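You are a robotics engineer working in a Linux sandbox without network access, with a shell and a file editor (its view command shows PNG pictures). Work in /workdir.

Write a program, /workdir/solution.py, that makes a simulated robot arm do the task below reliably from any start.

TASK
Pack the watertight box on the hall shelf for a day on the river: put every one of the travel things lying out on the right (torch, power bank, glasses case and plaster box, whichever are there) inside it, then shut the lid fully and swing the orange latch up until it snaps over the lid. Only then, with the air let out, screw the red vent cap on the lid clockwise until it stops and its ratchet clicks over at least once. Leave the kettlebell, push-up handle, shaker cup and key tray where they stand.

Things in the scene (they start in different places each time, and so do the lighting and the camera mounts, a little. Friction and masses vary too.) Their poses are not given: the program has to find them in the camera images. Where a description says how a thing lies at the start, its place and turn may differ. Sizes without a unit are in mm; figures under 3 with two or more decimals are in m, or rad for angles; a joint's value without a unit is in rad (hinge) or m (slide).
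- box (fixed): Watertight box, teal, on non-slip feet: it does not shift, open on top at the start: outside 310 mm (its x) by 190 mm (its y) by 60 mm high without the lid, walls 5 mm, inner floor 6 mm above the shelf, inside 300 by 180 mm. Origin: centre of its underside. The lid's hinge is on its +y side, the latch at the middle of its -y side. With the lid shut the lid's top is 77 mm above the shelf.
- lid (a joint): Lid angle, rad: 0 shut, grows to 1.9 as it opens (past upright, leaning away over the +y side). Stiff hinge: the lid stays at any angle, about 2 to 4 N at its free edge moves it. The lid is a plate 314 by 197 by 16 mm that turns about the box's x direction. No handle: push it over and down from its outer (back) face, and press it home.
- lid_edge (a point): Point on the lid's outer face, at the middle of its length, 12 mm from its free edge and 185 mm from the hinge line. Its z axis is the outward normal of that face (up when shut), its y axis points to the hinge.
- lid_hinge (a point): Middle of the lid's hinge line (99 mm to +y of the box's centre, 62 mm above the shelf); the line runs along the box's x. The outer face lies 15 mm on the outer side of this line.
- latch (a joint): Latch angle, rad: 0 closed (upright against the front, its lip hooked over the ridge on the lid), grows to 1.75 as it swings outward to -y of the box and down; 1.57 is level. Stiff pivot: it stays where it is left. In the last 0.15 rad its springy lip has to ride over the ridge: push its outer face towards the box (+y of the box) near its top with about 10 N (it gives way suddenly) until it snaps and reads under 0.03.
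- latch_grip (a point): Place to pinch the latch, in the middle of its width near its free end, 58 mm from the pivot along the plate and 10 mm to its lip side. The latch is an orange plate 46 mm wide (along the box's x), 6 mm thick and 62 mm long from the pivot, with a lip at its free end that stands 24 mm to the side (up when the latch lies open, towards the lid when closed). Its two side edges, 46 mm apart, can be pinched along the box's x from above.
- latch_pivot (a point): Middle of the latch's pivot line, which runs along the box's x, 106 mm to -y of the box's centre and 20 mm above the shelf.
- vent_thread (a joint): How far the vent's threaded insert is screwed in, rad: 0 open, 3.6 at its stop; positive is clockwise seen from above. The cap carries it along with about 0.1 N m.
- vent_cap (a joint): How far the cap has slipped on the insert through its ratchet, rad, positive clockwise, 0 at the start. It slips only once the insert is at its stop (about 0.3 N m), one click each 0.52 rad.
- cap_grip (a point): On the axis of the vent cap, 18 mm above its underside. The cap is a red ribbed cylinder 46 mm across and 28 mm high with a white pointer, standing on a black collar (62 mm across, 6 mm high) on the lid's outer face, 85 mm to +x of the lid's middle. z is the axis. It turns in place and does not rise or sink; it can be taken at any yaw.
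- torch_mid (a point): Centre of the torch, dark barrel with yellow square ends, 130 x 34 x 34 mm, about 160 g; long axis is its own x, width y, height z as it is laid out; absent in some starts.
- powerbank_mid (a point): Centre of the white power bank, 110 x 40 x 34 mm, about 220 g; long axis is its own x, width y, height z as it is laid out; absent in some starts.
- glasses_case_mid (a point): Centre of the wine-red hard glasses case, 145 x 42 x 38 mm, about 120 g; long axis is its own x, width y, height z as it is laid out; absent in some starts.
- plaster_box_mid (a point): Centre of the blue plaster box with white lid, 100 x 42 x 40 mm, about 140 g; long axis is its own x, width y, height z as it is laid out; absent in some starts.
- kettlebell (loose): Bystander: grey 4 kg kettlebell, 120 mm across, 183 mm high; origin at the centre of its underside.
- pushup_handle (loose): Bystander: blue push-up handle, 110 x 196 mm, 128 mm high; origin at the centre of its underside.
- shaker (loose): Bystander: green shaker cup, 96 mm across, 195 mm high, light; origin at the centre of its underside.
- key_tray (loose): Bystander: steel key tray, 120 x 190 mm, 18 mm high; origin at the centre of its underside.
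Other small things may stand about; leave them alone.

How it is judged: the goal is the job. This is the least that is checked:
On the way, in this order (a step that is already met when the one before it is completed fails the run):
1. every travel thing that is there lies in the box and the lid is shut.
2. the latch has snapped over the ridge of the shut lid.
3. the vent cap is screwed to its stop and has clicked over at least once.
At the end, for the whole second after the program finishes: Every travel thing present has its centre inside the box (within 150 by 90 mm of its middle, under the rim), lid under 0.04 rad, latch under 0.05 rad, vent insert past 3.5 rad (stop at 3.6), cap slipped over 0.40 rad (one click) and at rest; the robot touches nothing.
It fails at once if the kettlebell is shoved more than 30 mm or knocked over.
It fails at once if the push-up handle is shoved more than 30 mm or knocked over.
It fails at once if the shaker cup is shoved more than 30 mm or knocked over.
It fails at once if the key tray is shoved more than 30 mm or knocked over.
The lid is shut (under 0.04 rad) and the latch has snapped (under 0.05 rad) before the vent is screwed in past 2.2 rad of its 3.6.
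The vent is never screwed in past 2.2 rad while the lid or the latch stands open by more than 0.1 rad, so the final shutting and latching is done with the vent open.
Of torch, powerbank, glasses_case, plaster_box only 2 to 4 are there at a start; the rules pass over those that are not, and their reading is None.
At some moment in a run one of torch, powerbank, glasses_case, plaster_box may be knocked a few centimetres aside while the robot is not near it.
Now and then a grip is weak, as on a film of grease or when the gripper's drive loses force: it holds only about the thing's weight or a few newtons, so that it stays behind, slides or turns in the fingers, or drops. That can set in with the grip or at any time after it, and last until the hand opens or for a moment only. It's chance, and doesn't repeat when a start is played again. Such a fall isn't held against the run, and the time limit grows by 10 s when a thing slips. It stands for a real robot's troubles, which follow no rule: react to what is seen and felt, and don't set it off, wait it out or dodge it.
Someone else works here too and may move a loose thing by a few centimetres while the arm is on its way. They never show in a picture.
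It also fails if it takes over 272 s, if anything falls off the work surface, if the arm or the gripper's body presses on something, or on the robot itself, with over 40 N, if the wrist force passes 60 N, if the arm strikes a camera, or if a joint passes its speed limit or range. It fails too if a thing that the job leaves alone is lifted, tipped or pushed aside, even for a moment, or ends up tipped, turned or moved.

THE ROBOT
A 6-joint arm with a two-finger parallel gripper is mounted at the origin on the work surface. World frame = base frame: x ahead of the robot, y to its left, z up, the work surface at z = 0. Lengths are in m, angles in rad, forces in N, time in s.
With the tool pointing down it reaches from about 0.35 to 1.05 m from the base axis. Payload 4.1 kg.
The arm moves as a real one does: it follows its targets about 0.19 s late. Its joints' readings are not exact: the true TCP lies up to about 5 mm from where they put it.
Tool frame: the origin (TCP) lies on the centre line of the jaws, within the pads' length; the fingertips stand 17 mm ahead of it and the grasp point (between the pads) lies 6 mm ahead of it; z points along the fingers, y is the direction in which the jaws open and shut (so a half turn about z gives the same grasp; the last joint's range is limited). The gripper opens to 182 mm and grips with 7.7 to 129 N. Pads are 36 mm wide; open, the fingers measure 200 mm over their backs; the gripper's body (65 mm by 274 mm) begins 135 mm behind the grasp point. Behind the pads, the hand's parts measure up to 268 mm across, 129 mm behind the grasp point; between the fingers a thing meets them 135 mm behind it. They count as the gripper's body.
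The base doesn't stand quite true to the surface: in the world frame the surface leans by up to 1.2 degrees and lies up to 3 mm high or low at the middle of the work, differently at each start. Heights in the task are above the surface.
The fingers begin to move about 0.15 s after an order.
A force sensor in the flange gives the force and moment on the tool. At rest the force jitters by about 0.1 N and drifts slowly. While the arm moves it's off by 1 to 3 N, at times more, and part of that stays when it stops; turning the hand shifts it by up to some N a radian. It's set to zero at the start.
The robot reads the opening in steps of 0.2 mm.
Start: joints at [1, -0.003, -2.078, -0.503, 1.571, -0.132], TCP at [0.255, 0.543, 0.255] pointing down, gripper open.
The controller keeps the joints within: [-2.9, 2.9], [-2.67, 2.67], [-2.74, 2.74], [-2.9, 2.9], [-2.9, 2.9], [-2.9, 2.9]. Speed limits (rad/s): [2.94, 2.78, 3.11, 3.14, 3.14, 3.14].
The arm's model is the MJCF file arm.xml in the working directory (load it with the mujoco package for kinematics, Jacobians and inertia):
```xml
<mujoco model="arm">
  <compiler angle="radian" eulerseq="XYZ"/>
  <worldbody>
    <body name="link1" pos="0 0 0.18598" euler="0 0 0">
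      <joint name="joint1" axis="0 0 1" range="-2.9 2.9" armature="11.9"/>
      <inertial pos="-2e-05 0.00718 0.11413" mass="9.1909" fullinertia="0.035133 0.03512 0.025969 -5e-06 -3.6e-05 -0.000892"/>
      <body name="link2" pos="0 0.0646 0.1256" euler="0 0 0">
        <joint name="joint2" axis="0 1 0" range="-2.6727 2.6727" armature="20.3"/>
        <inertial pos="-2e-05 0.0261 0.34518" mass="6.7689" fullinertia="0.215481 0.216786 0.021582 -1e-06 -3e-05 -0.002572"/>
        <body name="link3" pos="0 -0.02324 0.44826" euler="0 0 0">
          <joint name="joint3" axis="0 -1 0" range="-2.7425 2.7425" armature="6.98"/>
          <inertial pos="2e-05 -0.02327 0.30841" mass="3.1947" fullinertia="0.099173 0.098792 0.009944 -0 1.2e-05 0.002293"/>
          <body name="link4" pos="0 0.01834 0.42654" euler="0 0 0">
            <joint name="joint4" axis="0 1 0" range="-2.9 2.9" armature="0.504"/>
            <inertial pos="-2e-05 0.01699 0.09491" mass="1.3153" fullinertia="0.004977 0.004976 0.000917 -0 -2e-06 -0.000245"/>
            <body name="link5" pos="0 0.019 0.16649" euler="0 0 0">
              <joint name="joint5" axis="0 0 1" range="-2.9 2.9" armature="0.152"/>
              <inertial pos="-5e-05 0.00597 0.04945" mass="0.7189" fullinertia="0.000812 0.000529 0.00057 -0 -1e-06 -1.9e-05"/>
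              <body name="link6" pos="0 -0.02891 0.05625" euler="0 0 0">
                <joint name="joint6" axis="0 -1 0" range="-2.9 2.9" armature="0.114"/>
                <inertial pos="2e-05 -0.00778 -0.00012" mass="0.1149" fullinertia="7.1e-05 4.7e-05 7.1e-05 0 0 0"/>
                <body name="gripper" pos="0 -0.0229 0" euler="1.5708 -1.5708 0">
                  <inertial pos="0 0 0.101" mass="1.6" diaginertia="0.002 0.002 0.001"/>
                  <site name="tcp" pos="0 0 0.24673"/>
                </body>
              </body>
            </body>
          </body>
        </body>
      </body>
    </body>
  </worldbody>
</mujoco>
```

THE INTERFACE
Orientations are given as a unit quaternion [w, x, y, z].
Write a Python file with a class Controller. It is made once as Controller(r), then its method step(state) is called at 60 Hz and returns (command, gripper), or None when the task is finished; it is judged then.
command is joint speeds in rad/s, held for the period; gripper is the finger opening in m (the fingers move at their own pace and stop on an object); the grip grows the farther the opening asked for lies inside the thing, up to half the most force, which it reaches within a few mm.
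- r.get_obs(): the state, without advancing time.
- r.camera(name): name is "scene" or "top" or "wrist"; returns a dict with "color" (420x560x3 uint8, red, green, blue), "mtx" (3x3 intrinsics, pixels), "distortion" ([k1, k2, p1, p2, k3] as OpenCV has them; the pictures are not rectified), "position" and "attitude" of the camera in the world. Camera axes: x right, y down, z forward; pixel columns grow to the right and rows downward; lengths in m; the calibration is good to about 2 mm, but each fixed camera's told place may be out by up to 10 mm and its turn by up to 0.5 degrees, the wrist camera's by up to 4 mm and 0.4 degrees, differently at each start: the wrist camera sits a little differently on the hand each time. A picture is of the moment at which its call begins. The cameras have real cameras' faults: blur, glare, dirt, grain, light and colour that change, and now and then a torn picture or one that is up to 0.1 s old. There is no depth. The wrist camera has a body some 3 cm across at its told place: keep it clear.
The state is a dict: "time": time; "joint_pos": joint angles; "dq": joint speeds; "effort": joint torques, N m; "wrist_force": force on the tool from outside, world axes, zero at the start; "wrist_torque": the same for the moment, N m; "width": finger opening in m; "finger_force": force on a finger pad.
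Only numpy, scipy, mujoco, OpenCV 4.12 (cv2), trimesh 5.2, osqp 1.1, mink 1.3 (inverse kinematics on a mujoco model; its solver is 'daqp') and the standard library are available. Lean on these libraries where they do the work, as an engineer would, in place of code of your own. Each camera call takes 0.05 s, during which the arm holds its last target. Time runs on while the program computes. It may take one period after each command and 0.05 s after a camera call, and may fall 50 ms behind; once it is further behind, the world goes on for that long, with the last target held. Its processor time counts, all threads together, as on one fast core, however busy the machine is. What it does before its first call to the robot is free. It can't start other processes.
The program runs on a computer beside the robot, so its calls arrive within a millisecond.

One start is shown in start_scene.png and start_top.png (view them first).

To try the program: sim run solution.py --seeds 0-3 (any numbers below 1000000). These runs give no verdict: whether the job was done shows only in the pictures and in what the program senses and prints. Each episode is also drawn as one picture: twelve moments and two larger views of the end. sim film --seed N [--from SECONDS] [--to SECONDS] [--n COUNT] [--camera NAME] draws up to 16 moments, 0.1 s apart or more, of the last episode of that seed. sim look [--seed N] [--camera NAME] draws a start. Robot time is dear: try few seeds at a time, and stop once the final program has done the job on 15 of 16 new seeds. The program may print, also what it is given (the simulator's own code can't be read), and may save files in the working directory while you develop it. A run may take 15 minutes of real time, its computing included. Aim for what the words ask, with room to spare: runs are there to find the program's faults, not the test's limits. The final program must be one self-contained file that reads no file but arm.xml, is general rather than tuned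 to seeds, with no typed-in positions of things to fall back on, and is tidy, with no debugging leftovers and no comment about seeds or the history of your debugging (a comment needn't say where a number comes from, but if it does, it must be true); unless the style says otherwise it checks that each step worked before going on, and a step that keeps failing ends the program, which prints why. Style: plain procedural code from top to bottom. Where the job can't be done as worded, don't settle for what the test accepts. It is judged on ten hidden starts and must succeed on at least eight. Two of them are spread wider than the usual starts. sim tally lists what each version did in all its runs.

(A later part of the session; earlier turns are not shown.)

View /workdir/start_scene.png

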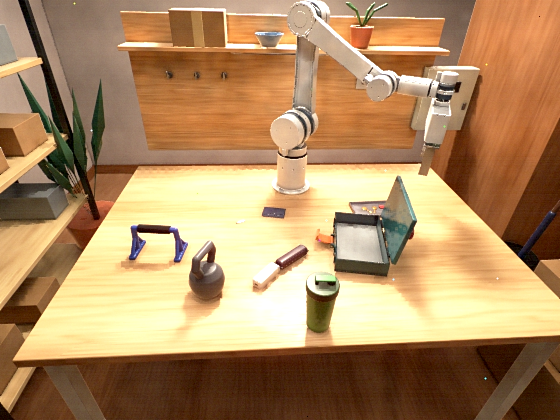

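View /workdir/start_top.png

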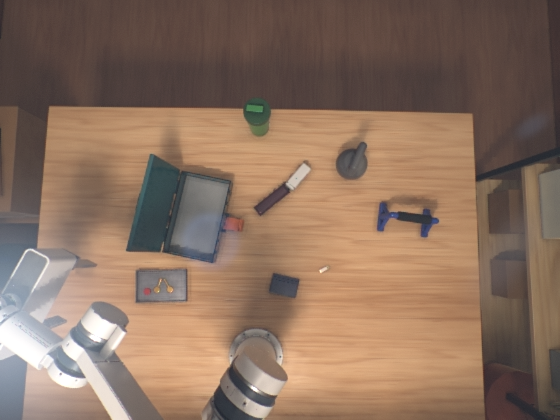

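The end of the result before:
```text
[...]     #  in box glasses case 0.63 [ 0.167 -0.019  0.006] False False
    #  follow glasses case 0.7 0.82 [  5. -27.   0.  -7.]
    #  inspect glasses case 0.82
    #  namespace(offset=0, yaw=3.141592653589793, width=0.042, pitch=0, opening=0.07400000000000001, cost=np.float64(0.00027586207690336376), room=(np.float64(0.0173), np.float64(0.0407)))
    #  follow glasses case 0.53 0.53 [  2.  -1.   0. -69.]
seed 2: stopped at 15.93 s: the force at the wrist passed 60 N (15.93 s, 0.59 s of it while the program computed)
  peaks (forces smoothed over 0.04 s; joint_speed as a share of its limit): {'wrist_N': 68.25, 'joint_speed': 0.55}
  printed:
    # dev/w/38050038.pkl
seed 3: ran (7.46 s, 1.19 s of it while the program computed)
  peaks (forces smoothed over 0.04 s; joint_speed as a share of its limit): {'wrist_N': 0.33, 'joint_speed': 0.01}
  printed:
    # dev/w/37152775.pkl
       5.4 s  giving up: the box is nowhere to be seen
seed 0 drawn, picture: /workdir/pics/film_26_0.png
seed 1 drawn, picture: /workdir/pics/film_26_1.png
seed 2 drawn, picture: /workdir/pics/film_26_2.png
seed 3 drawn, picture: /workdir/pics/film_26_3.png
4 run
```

```bash
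cd /workdir; python - <<'E'
import sys; sys.path[:0]=['dev']
from off import *
A,L0=read('dev/w/39311249.pkl'); B,L1=read('dev/w/39195403.pkl'); C,L2=read('dev/w/38050038.pkl'); D,_=read('dev/w/37152775.pkl')
sheet([p for p in A if 99<p['t']<130][:4]+[p for p in B if p['t']>45][:3]+A[2:5]+D[:2])
plot(L0,102,130,'m1.png'); plot(L2,9,16,'m2.png')
for r in L1[-12:]: print(r[[0,3,9,10,11,12,16]])
print([t for t in B[-1]['info']['things']])
for r in L2[-25::2]: print(r[[0,1,2,3,7,8,9,10,11,12]])
V=[view(p) for p in D[:2]]
for vs in (V,V[:1],V[1:]):
    b=search(vs,'box',np.array([.6,.15,0]),(.35,.45),.014); print(b,[(outline_match(v,MODELS['box'],np.float32([b]),.003),colour_match(v,MODELS['box'],np.float32([b]))) for v in V])
E
sim film --seed 1 --camera scene --from 48 --to 64 --n 8
```

View /workdir/m0.png

View /workdir/m1.png

View /workdir/pics/film_26_1.png

```text
[63.975  0.048  0.048 -6.142  5.046  0.323  0.046]
[63.992  0.048  0.048 -5.814  5.189  0.54   0.045]
[64.008  0.048  0.048 -5.916  4.991  0.208  0.044]
[64.025  0.048  0.048 -5.761  5.164  0.349  0.044]
[64.042  0.048  0.048 -6.069  5.039  0.432  0.043]
[64.058  0.048  0.048 -6.159  5.158  0.472  0.042]
[ 64.075   0.048   0.048 -26.766   5.318  15.96    0.042]
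[ 64.092   0.048   0.048 -48.813   4.794  36.391   0.041]
[ 64.108   0.048   0.048 -57.525   3.138  46.064   0.04 ]
[ 64.125   0.048   0.048 -45.417   2.6    33.275   0.04 ]
[ 64.142   0.048   0.047 -40.863   2.446  27.054   0.039]
[ 64.158   0.048   0.047 -57.568   2.757  45.152   0.039]
[{'name': 'glasses case', 'pose': array([0.74 , 0.029, 0.025, 1.662]), 'sure': np.float32(0.821562), 'laid': False, 'in_the_way': False}, {'name': 'plaster box', 'pose': array([ 0.606, -0.206,  0.   ,  2.668]), 'sure': np.float32(0.89756227), 'laid': False, 'in_the_way': False}, {'name': 'power bank', 'pose': array([ 0.484, -0.41 ,  0.   , -0.073]), 'sure': np.float32(0.90196264), 'laid': False, 'in_the_way': False}]
[15.525  0.411  0.2    0.023  0.412  0.2    0.024 -2.873  0.915  0.482]
[15.558  0.411  0.2    0.022  0.412  0.2    0.024 -3.208  1.025  0.69 ]
[15.592  0.411  0.2    0.026  0.412  0.2    0.024 -6.151 -0.037  7.492]
[ 15.625   0.412   0.2     0.027   0.412   0.2     0.024 -15.601  -3.284  23.406]
[ 15.658   0.412   0.2     0.027   0.412   0.2     0.024 -16.339  -3.563  29.444]
[ 15.692   0.413   0.202   0.027   0.412   0.2     0.024 -15.702  -3.304  29.254]
[ 15.725   0.413   0.205   0.027   0.412   0.2     0.024 -12.811  -2.289  13.72 ]
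[15.758  0.414  0.21   0.027  0.413  0.2    0.024 -1.395  1.541  1.944]
[15.792  0.415  0.216  0.028  0.412  0.2    0.024 -2.835  1.029  0.85 ]
[15.825  0.416  0.224  0.028  0.412  0.2    0.024  0.127  1.292  3.844]
[15.858  0.418  0.233  0.028  0.411  0.2    0.024  2.334 -8.959 11.494]
[ 15.892   0.42    0.243   0.028   0.411   0.2     0.024 -11.759 -22.984  29.383]
[ 15.925   0.421   0.254   0.029   0.411   0.2     0.024 -46.241 -47.487  76.108]
[0.476 0.206 0.    0.106] [((array([0.098], dtype=float32), array([1.], dtype=float32)), array([0.555], dtype=float32)), ((array([0.101], dtype=float32), array([1.], dtype=float32)), array([0.328], dtype=float32))]
[0.474 0.214 0.    0.016] [((array([0.18], dtype=float32), array([1.], dtype=float32)), array([0.445], dtype=float32)), ((array([0.058], dtype=float32), array([1.], dtype=float32)), array([0.205], dtype=float32))]
[0.478 0.198 0.    0.084] [((array([0.081], dtype=float32), array([1.], dtype=float32)), array([0.511], dtype=float32)), ((array([0.077], dtype=float32), array([1.], dtype=float32)), array([0.402], dtype=float32))]
picture: /workdir/pics/part_3_1.png
```

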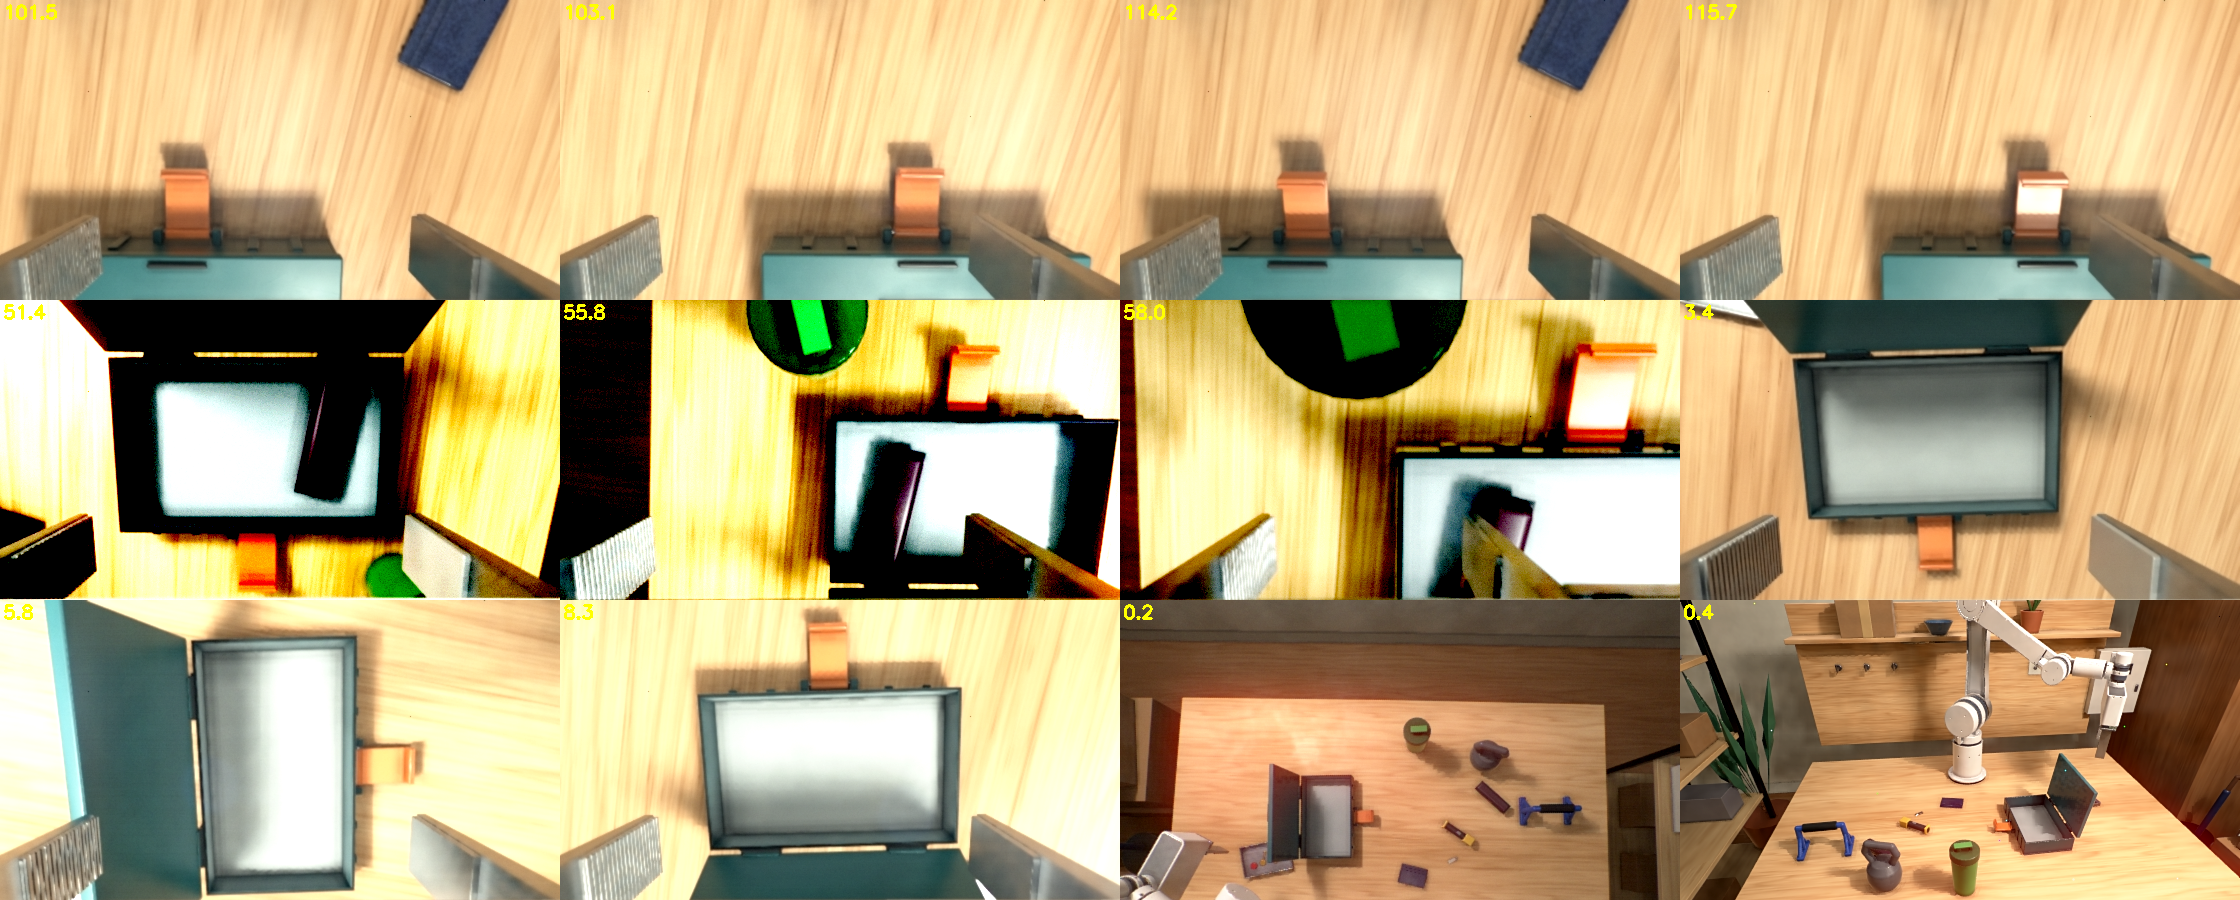

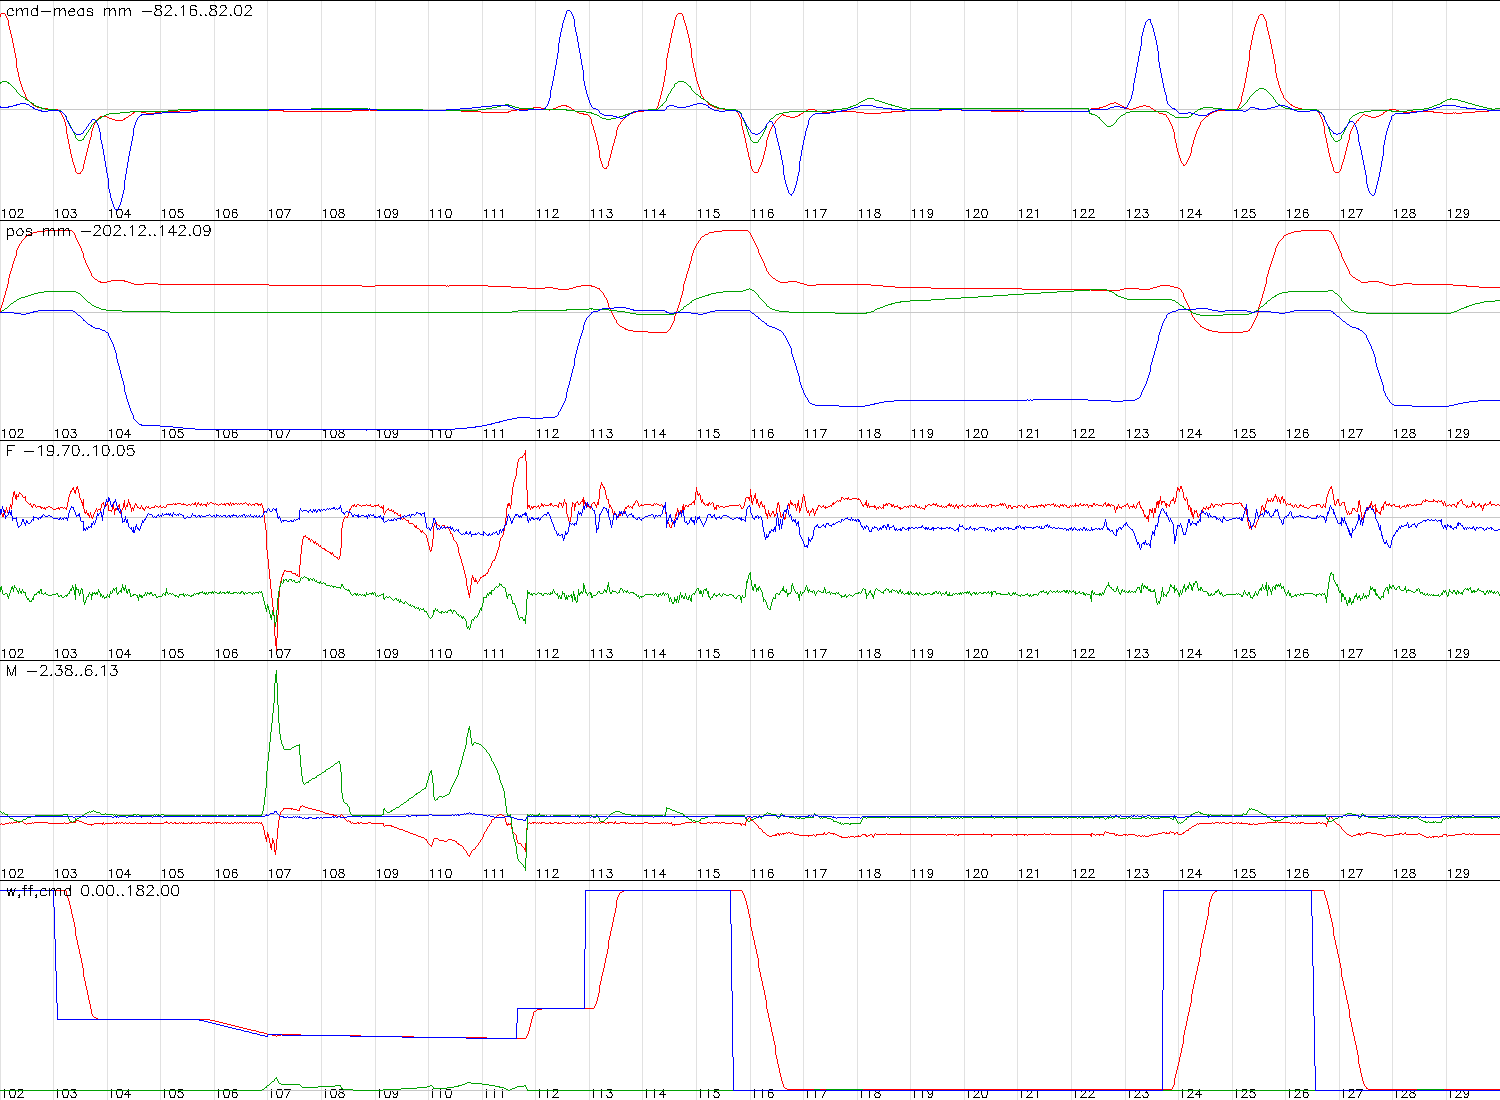

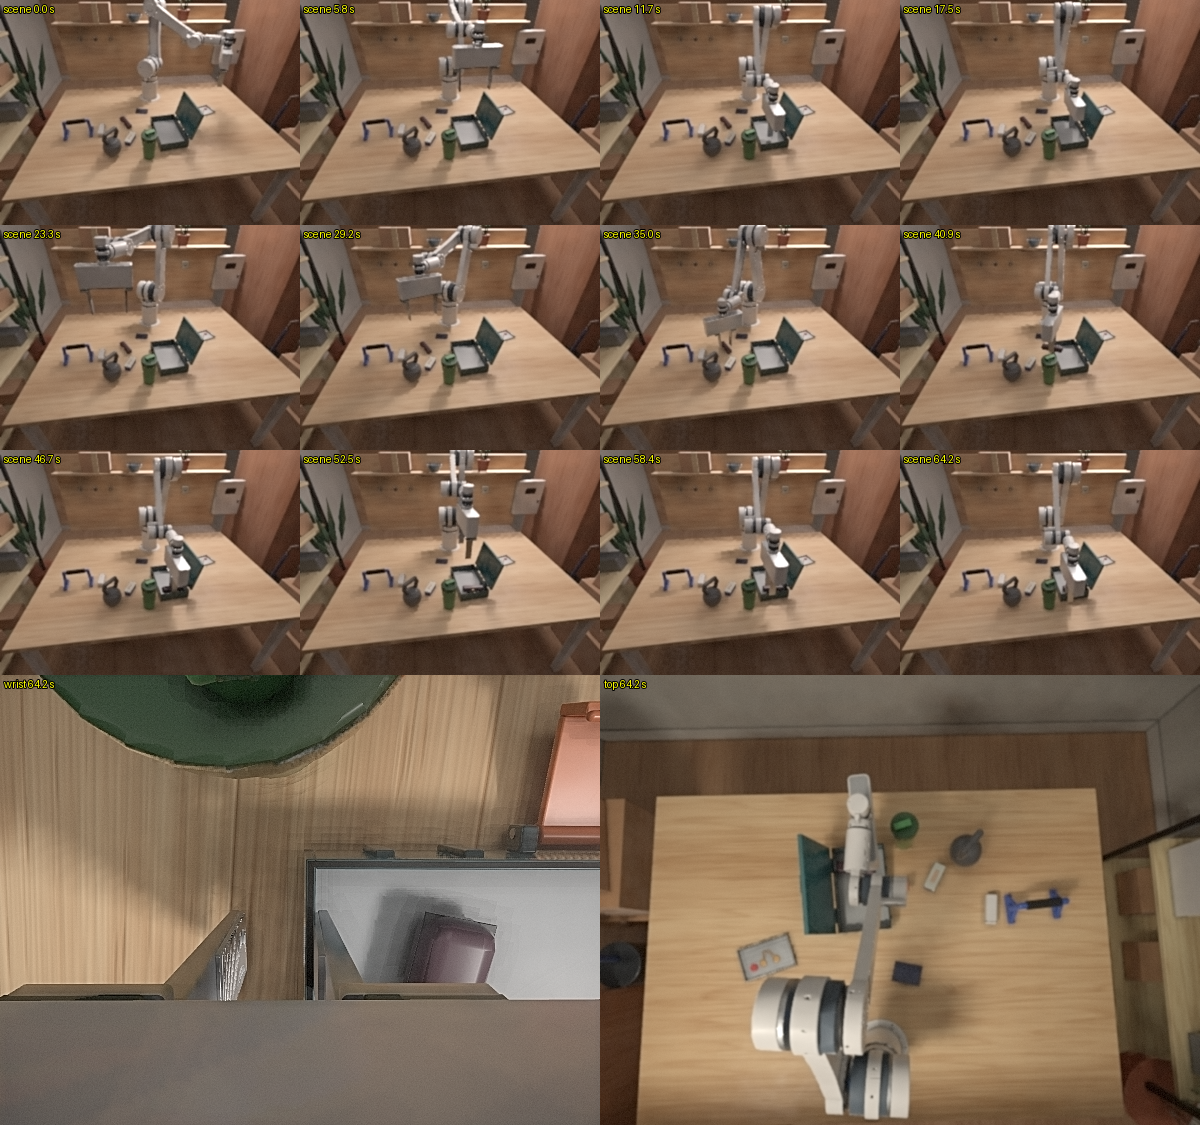

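```bash
cd /workdir; python - <<'E'
import sys; sys.path[:0]=['dev']
from ed import *
rep('''    colour = np.log(cv2.GaussianBlur(rgb, (0, 0), .6) + 22) @ TO_COLOUR.T
''','''    rgb = cv2.GaussianBlur(rgb, (0, 0), .6)
    colour = np.log(rgb + 22) @ TO_COLOUR.T
    # In a dark picture a lower black level keeps dark things apart from their shadows.
    colour[..., 0] = np.log(rgb.mean(2) + np.clip(.15 * np.median(rgb[:280:4, ::4]), 4, 22))
''')
rep("(-.6, 1.3, 1)","(-1.1, 1, .7)")
rep('''def search(views, name, centre, span, step=.006):
    """The best pose within +-span of centre (x, y, height of the underside), or None."""''','''def search(views, name, centre, span, step=.006, allowed=None):
    """The best of the `allowed` poses within +-span of centre (x, y, height of the underside), or None."""''')
rep('''    if not len(places):
        return None
''','')
rep('''    colours = in_batches''','''    if allowed and len(poses):
        poses = poses[allowed(poses)]
    if not len(poses):
        return None
    colours = in_batches''')
rep("total[i] += cv2.mean(gain, mask)[0] * np.sqrt(cv2.countNonZero(mask))","total[i] += gain[mask > 0].sum()")
rep('''def latch_angle(views):''','''def latch_angle(views, least=0.):''')
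rep("angles = np.arange(0, 1.76, .025)","angles = np.arange(least, 1.76, .025)")
rep('''def force():
    return bot.state["wrist_force"] @ bot.level
''','''def force():
    """Force at the fingers. Across them it is taken from the moment, which drifts far less when the hand turns."""
    axis = bot.level @ attitude(bot.pose)[:, 2]
    return (axis * (axis @ bot.state["wrist_force"]) + np.cross(bot.state["wrist_torque"], axis) / .265) @ bot.level
''')
rep('''    if bot.pose[2] < height - .005:
        yield from move(at_height(height))
    bot.opening = opening
    if goal[2] < height - .005:
        yield from move(at_height(height, goal))
    yield from move(goal, settle=.5)''','''    if bot.pose[2] < height - .001:
        yield from move(at_height(height))
    bot.opening = opening
    if goal[2] < height - .001:
        yield from move(at_height(height, goal))
    yield from move(goal, .25 if goal[2] < .09 else .4, .45)''')
rep("0., height if touches else .25)","0., height + .015 if touches else .25)")
rep('''        touches.append(touch)
''','''        touches.append(touch)
        bot.shut_width = bot.state["width"]
''')
rep("feel_down(height - .04)","feel_down(height - .04, 2.5, .006)")
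cut('    for _ in range(3):\n        top = yield','    views = []\n    for x, y, yaw','''    for _ in range(3):
        top = yield from look("top")
        scene = yield from look("scene")
        bot.box = search([top, scene], "box", np.array([.6, .15, 0]), (.35, .45), .014)
        if bot.box is None:
            continue
        yield from travel(on_box(0, -.05, .35, np.pi / 2 - bot.box[3] + wrap(bot.box[3], np.pi)), WIDE_OPEN)
        views = [(yield from look("wrist"))]
        bot.box = search(views, "box", bot.box, .15, .008)
        if quality(views, "box", bot.box) > .4:
            break
        yield from travel(np.r_[.25, .5, .35, bot.pose[3:]], WIDE_OPEN)
    else:
        raise Failure("the box is nowhere to be seen")
    bot.box[3] = wrap(bot.box[3])

''')
rep('''    views = []
    for x, y, yaw in ((0, -.05, np.pi / 2), (-.02, .02, 0), (0, .01, -np.pi / 2)):''','''    for x, y, yaw in ((-.02, .02, 0), (0, .01, -np.pi / 2)):''')
rep('''        bot.box = search([top, scene], "box", np.array([.6, .15, 0]), (.35, .45), .014)
        if bot.box is None:
            continue
        yield from travel(on_box(0, -.05, .35, np.pi / 2 - bot.box[3] + wrap(bot.box[3], np.pi)), WIDE_OPEN)
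''','''        bot.box = search([top, scene], "box", np.array([.6, .15, 0]), (.35, .45), .014, hinge_on_left)
        if bot.box is None:
            continue
        bot.box[3] = wrap(bot.box[3])
        yield from travel(on_box(0, -.05, .35, np.pi / 2), WIDE_OPEN)
''')
rep('''bot.box, .15, .008)''','''bot.box, .15, .008, hinge_on_left)''')
rep('''        yield from travel(np.r_[.25, .5, .35, bot.pose[3:]], WIDE_OPEN)
''','''        yield from travel(at_height(.35, start), WIDE_OPEN)
''')
rep('''    for _ in range(3):
        top = yield''','''    def hinge_on_left(poses):
        return np.cos(poses[:, 3]) > .5

    start = bot.pose
    for _ in range(3):
        top = yield''')
rep(", latch_angle(views))",")")
rep('''    bot.top_shift = (bot.box - refine([relevel(top)], "box", bot.box, .022))[:3]
''','''    shifts = lattice(*[np.arange(-.022, .0221, .001)] * 2, [0], [0])
    bot.top_shift = -shifts[np.argmax(score([relevel(top)], MODELS["box"], bot.box + shifts)), :3]
''')
# fingers sweep
cut('def finger_room','def body_room','''def finger_room(points, poses, opening, closed=None):
    """Room around the fingers, and around the space they sweep if they close to `closed`."""
    inner, outer = (opening if closed is None else closed) / 2, opening / 2 + .01
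    return distance(points, poses[:, :3], attitude(poses), (0, (inner + outer) / 2, -.054), (.018, (outer - inner) / 2, .071))


''')
rep("fingers = finger_room(points, hand[None], opening)[0]","fingers = finger_room(points, hand[None], opening, 0.)[0]")
rep("finger_room(clutter, hand[None], opening)[0]","finger_room(clutter, hand[None], opening, grasp.width)[0]")
rep('''    walls = [block((-.155, y, .02), (.155, y + .005, RIM)) for y in (-.095, .09)]
    walls += [block((x, -.095, .02), (x + .005, .095, RIM)) for x in (-.155, .15)]
    return [np.vstack(walls), lid_shape(bot.lid), *latch_shape(bot.latch)]''','''    return [np.vstack(WALLS), lid_shape(bot.lid), *latch_shape(bot.latch)]''')
rep('''def lid_shape''','''WALLS = ([block((-.155, y, 0), (.155, y + .005, RIM)) for y in (-.095, .09)]
         + [block((x, -.095, 0), (x + .005, .095, RIM)) for x in (-.155, .15)])


def lid_shape''')
rep('''for y in (-.085, .085) for part in (block((-.055, y - .013, 0), (.055, y + .013, .035)),
                                             block((-.025, y - .013, .035), (.025, y + .013, .1)))]


WALLS''','''for y in (-.085, .085) for part in (block((-.055, y - .013, 0), (.055, y + .013, .035)),
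                                             block((-.025, y - .013, .035), (.025, y + .013, .1)))]
WALLS''')
cut('def grip(','def holding','''def centre_on(width):
    """Centre the open jaws on a fixed part about this wide by feeling its sides one finger at a time."""
    jaw, faces = attitude(bot.pose)[:, 1], {}
    for _ in range(3):
        zero = force()
        while bot.state["finger_force"] < 1.5 and bot.opening > width - .01:
            bot.opening -= .01 / RATE
            yield from command(bot.pose)
        gap, push, here = bot.state["width"] - bot.shut_width, (force() - zero) @ jaw, tcp() @ jaw
        if gap < width + .0008 or abs(push) < 1.5:
            return
        bot.opening = gap + .002
        faces[np.sign(push)] = here + np.sign(push) * gap / 2
        middle = np.mean([face - sign * width / 2 for sign, face in faces.items()])
        yield from move(bot.pose + np.r_[(middle - here) * jaw, 0, 0, 0], settle=.4)
        print('#  centre', round(gap,4), round(push,1), round(middle - here,4))
        if len(faces) == 2:
            return


def grip(squeeze, speed, least):
    """Close on a thing with a set force. False if the jaws shut to under `least` or one of them is blocked."""
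    zero, settled = force(), 0
    while bot.state["finger_force"] < 4 and bot.opening > least - .004:
        bot.opening -= speed / RATE
        yield from command(bot.pose)
    bot.opening, bot.squeeze = bot.state["width"] - .0007, squeeze
    for _ in range(3 * RATE):
        yield from command(bot.pose)
        settled = settled + 1 if abs(bot.state["finger_force"] / squeeze - 1) < .3 else 0
        if np.linalg.norm(force() - zero) > 35:
            return False
        if settled > 12 or bot.state["width"] < least:
            break
    return holding(least)


''')
rep("grip(15, .04,","grip(15, .025,")
rep('''    zero = force()
    if (yield from grip(12, .012, .036, fixed=True)):''','''    zero = force()
    yield from centre_on(.046)
    if (yield from grip(12, .01, .036)):
        bot.felt[0] = in_box_frame(tcp())[0] * (lean[1] == 0)''')
rep('''    if (yield from grip(30, .012, .036, fixed=True)):''','''    yield from centre_on(.046)
    if (yield from grip(30, .01, .036)):''')
rep("    reached = face()\n","    reached = face()\n    bot.felt[1] = reached + .109\n")
rep('''    above, turned_by = on_box(.085, 0, .2), 0.''','''    above, turned_by = on_box(.085 + bot.felt[0], bot.felt[1], .2), 0.
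    print('#  felt', bot.felt.round(4))''')
rep("    bot.level, bot.origin, bot.mount =","    bot.felt = np.zeros(2)      # how far from where it was seen the latch was felt, in the box's frame\n    bot.level, bot.origin, bot.mount =")
rep('''def look_at_latch():''','''def look_at_latch(least=0.):''')
rep("bot.latch = latch_angle(views)","bot.latch = latch_angle(views, least)")
rep('''True if its face then stands where a closed latch's does."""''','''Returns the y in the box's frame at which the push ended."""''')
rep("    return -.112 < reached < -.104","    return reached")
rep("face() > -.103 or","face() > -.102 or")
cut('def close_latch','def turn_cap','''def close_latch():
    yield from look_at_latch(.9)
    for _ in range(6):
        if bot.latch > .85:
            yield from raise_latch()
            yield from look_at_latch()
            continue
        face = yield from snap_latch()
        missed = face > -.104
        yield from look_at_latch(.9 * missed)
        if not missed and face > -.113 and bot.latch < .11:
            say("the latch has snapped")
            return
    raise Failure(f"the latch will not close, it stands at {bot.latch:.2f} rad")


''')
cut('def is_perched','def is_packed','''def fits_inside(name, poses):
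    """For each pose, whether the thing's outline lies within the box's walls."""
    half = np.array(SIZES[name][:2]) / 2
    corners = spread(poses, lattice((-1, 1), (-1, 1)) * half, np.zeros(4)).reshape(-1, 3)
    local = (corners - bot.box[:3]) @ Rotation.from_euler("z", bot.box[3]).as_matrix()
    return (np.abs(local[:, :2]) < (.156, .096)).reshape(-1, 8).all(1)


def is_perched(thing):
    """Whether its outline crosses a wall of the box or another thing, so that it must lie on top of that."""
    if thing.laid:
        return False
    flat = np.r_[thing.pose[:2], FLOOR, thing.pose[3]]
    others = [other for other in bot.things if other is not thing and other.laid]
    points = np.vstack([placed(bot.box, np.vstack(WALLS)), *parts_of(others)])
    return thing_room(np.c_[points, 0 * points[:, 0]], thing.name, flat[None])[0] < -.008


''')
cut('def follow(','def litter','''def follow(view, thing, span=.09):
    """Move a thing to where the view shows it, if that is clearly elsewhere. Returns the quality of the match."""
    walls = [] if thing.laid else [placed(bot.box, wall) for wall in WALLS]
    view = without(view, walls + box_parts()[1:2] + parts_of(other for other in bot.bystanders if other is not thing))
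    sure = quality([view], thing.name, refine([view], thing.name, thing.pose))
    if sure > SURE + .1:
        return sure
    taken = np.array([other.pose[:2] for other in bot.things if other is not thing and other.sure > SURE] + [(9, 9)])

    def allowed(poses):
        free = np.linalg.norm(poses[:, None, :2] - taken, axis=2).min(1) > .03
        return free & fits_inside(thing.name, poses) if thing.laid else free

    for name in [thing.name] + ["upturned plaster box"] * (thing.name == "plaster box" and thing.name in bot.missing):
        pose = search([view], name, thing.pose, span, .005, allowed)
        match = quality([view], name, pose)
        print('#  follow', name, round(sure,2), round(match,2), None if pose is None else ((pose - thing.pose)*1000).round(0))
        if match > max(sure + .12, SURE - .1):
            thing.name, thing.pose, thing.tidy, sure = name, pose, False, match
    return sure


''')
rep('''class Thing:
    """Something on the shelf. `sure` is the quality of its match, `laid` whether it was felt to lie down in the box."""

    def __init__(self, name, pose, sure):
        self.name, self.pose, self.sure, self.laid, self.in_the_way = name, pose, sure, False, False
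''','''@dataclass(eq=False)
class Thing:
    name: str
    pose: np.ndarray
    sure: float                 # quality of its match in the pictures
    laid: bool = False          # it was felt to lie down on the box's floor
    tidy: bool = False          # it lies across the box, where it was put
    in_the_way: bool = False    # it must be laid anew to make room
''')
rep("from itertools","from dataclasses import dataclass\nfrom itertools")
rep('''        askew = not thing.laid or abs(np.cos(thing.pose[3] - bot.box[3])) > .2
        if loose and is_packed(thing) and askew and plan_grasp(thing):''','''        if loose and is_packed(thing) and not thing.tidy and plan_grasp(thing):''')
cut('    goal, least = plan_place','    yield from wait(.2)\n    if ((yield','''    least, source = grasp.width - .012, bot.pose
    thing.laid = thing.tidy = False
    yield from move(at_height(source[2] + .015), .1, .15)
    top = yield from look_from_top()
    for other in bot.things:
        if other.laid and in_sight(top, other):
            print('#  top sees', other.name, round(follow(top, other, .12),2))
    goal = plan_place(thing, grasp, obstacles(thing))
    if goal is None:
        say(f"there is no room for the {thing.name} in the box after all")
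        yield from move(at_height(source[2] + .002), .03, .2, limit=4)
        yield from release(grasp.opening)
        return
    height = carry_height(thing, grasp, goal)
    for pose in (bot.pose, at_height(height), at_height(height, goal), at_height(goal[2] + .064, goal)):
        yield from move(pose, .25, .1)
        if not holding(least):
            say(f"the {thing.name} slipped out of the fingers")
            thing.pose, thing.sure = thing_for(bot.last_held[None], grasp)[0] * (1, 1, 0, 1), SURE
            yield from release(grasp.opening)
            return
''')
rep('''    thing.pose = thing_for(goal[None], grasp)[0]
''','''    thing.pose = thing_for(goal[None], grasp)[0]
    thing.tidy = thing.laid and abs(np.cos(thing.pose[3] - bot.box[3])) < .5
''')
rep("if other is not thing and outline_match(view, MODELS[other.name], np.float32([other.pose]), .003)[1][0] > .7:","if other is not thing and in_sight(view, other):")
rep("def follow(",'''def in_sight(view, thing):
    return outline_match(view, MODELS[thing.name], np.float32([thing.pose]), .003)[1][0] > .9


def follow(''')
rep('''            yield from travel(on_box(0, .2, TRAVEL, 0), WIDE_OPEN)
''','')
save()
E
cat > dev/t3.py <<'E'
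import sys; sys.path[:0]=['dev']
from off import *
for f in ('39311249','37718515'):
    P,L=read(f'dev/w/{f}.pkl'); Q=[p for p in P if p['info'].get('lid')==0 and abs(p['info']['pose'][2]-.235)<.001]
    print(f,[round(latch_angle([view(a),view(b)]),2) for a,b in zip(Q[::2],Q[1::2])])
for f in ('39311249','37718515','39195403','38050038','37152775'):
    P,L=read(f'dev/w/{f}.pkl'); V=[view(p) for p in P[:5]]
    b=search(V[:2],'box',np.array([.6,.15,0]),(.35,.45),.014); print(f,b,quality(V[:2],'box',b))
    for v in V[2:5]:
        c=search([v],'box',b,.15,.008); print('   ',c,quality([v],'box',c))
P,L=read('dev/w/39195403.pkl'); ims=[]; n='glasses case'
for k in (8,9,10,11):
    v=view(P[k]); th=[t for t in P[k]['info']['things'] if t['name']==n][0]; th['pose'][2]=min(th['pose'][2],.006)
    v2=without(v,[placed(bot.box,w) for w in WALLS]+box_parts()[1:2])
    s=search([v2],n,th['pose'],.12,.005); s2=search([v],n,th['pose'],.12,.005); print(P[k]['t'],s,quality([v2],n,s),s2,quality([v],n,s2)); ims.append(crop(v,n,[s,s2]))
cv2.imwrite('m0.png',np.hstack(ims))
E
python dev/t3.py
```

View /workdir/m0.png

```text
39311249 [np.float64(1.62), np.float64(1.28), np.float64(1.3), np.float64(1.33), np.float64(1.33), np.float64(1.33), np.float64(1.4)]
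37718515 [np.float64(1.35), np.float64(0.58), np.float64(0.0), np.float64(0.0)]
39311249 [0.468 0.267 0.    0.187] 0.61349654
    [0.456 0.26  0.    0.217] 0.72857803
    [0.464 0.267 0.    0.225] 0.38478884
    [0.465 0.24  0.    0.222] 0.48896977
37718515 [0.577 0.087 0.    6.12 ] 0.72446
    [0.568 0.083 0.    6.124] 0.7663222
    [0.571 0.091 0.    6.124] 0.663623
    [0.579 0.086 0.    6.112] 0.6923955
39195403 [0.566 0.072 0.    0.068] 0.6332935
    [0.564 0.057 0.    0.087] 0.6595516
    [0.562 0.063 0.    0.096] 0.6826189
    [0.571 0.061 0.    0.09 ] 0.85094273
38050038 [0.495 0.247 0.    6.117] 0.6765941
    [0.482 0.24  0.    6.102] 0.8103895
    [0.475 0.244 0.    6.108] 0.6604223
    [0.48  0.247 0.    6.108] 0.73333657
37152775 [0.477 0.217 0.    0.063] 0.3859782
    [0.474 0.215 0.    0.028] 0.4396085
    [0.481 0.217 0.    0.071] 0.33244848
    [0.473 0.215 0.    0.028] 0.44005495
29.0083 [ 0.42  -0.236  0.     0.434] 0.94270635 [ 0.42  -0.236  0.     0.434] 0.94270635
30.9833 [ 0.425 -0.244  0.     0.641] 0.5987352 [ 0.425 -0.244  0.     0.641] 0.5987352
51.3833 [0.657 0.077 0.006 1.462] 0.7905449 [0.657 0.077 0.006 1.462] 0.7932277
55.8417 [0.656 0.074 0.006 1.4  ] 0.794853 [0.739 0.027 0.006 1.621] 0.9069172
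```

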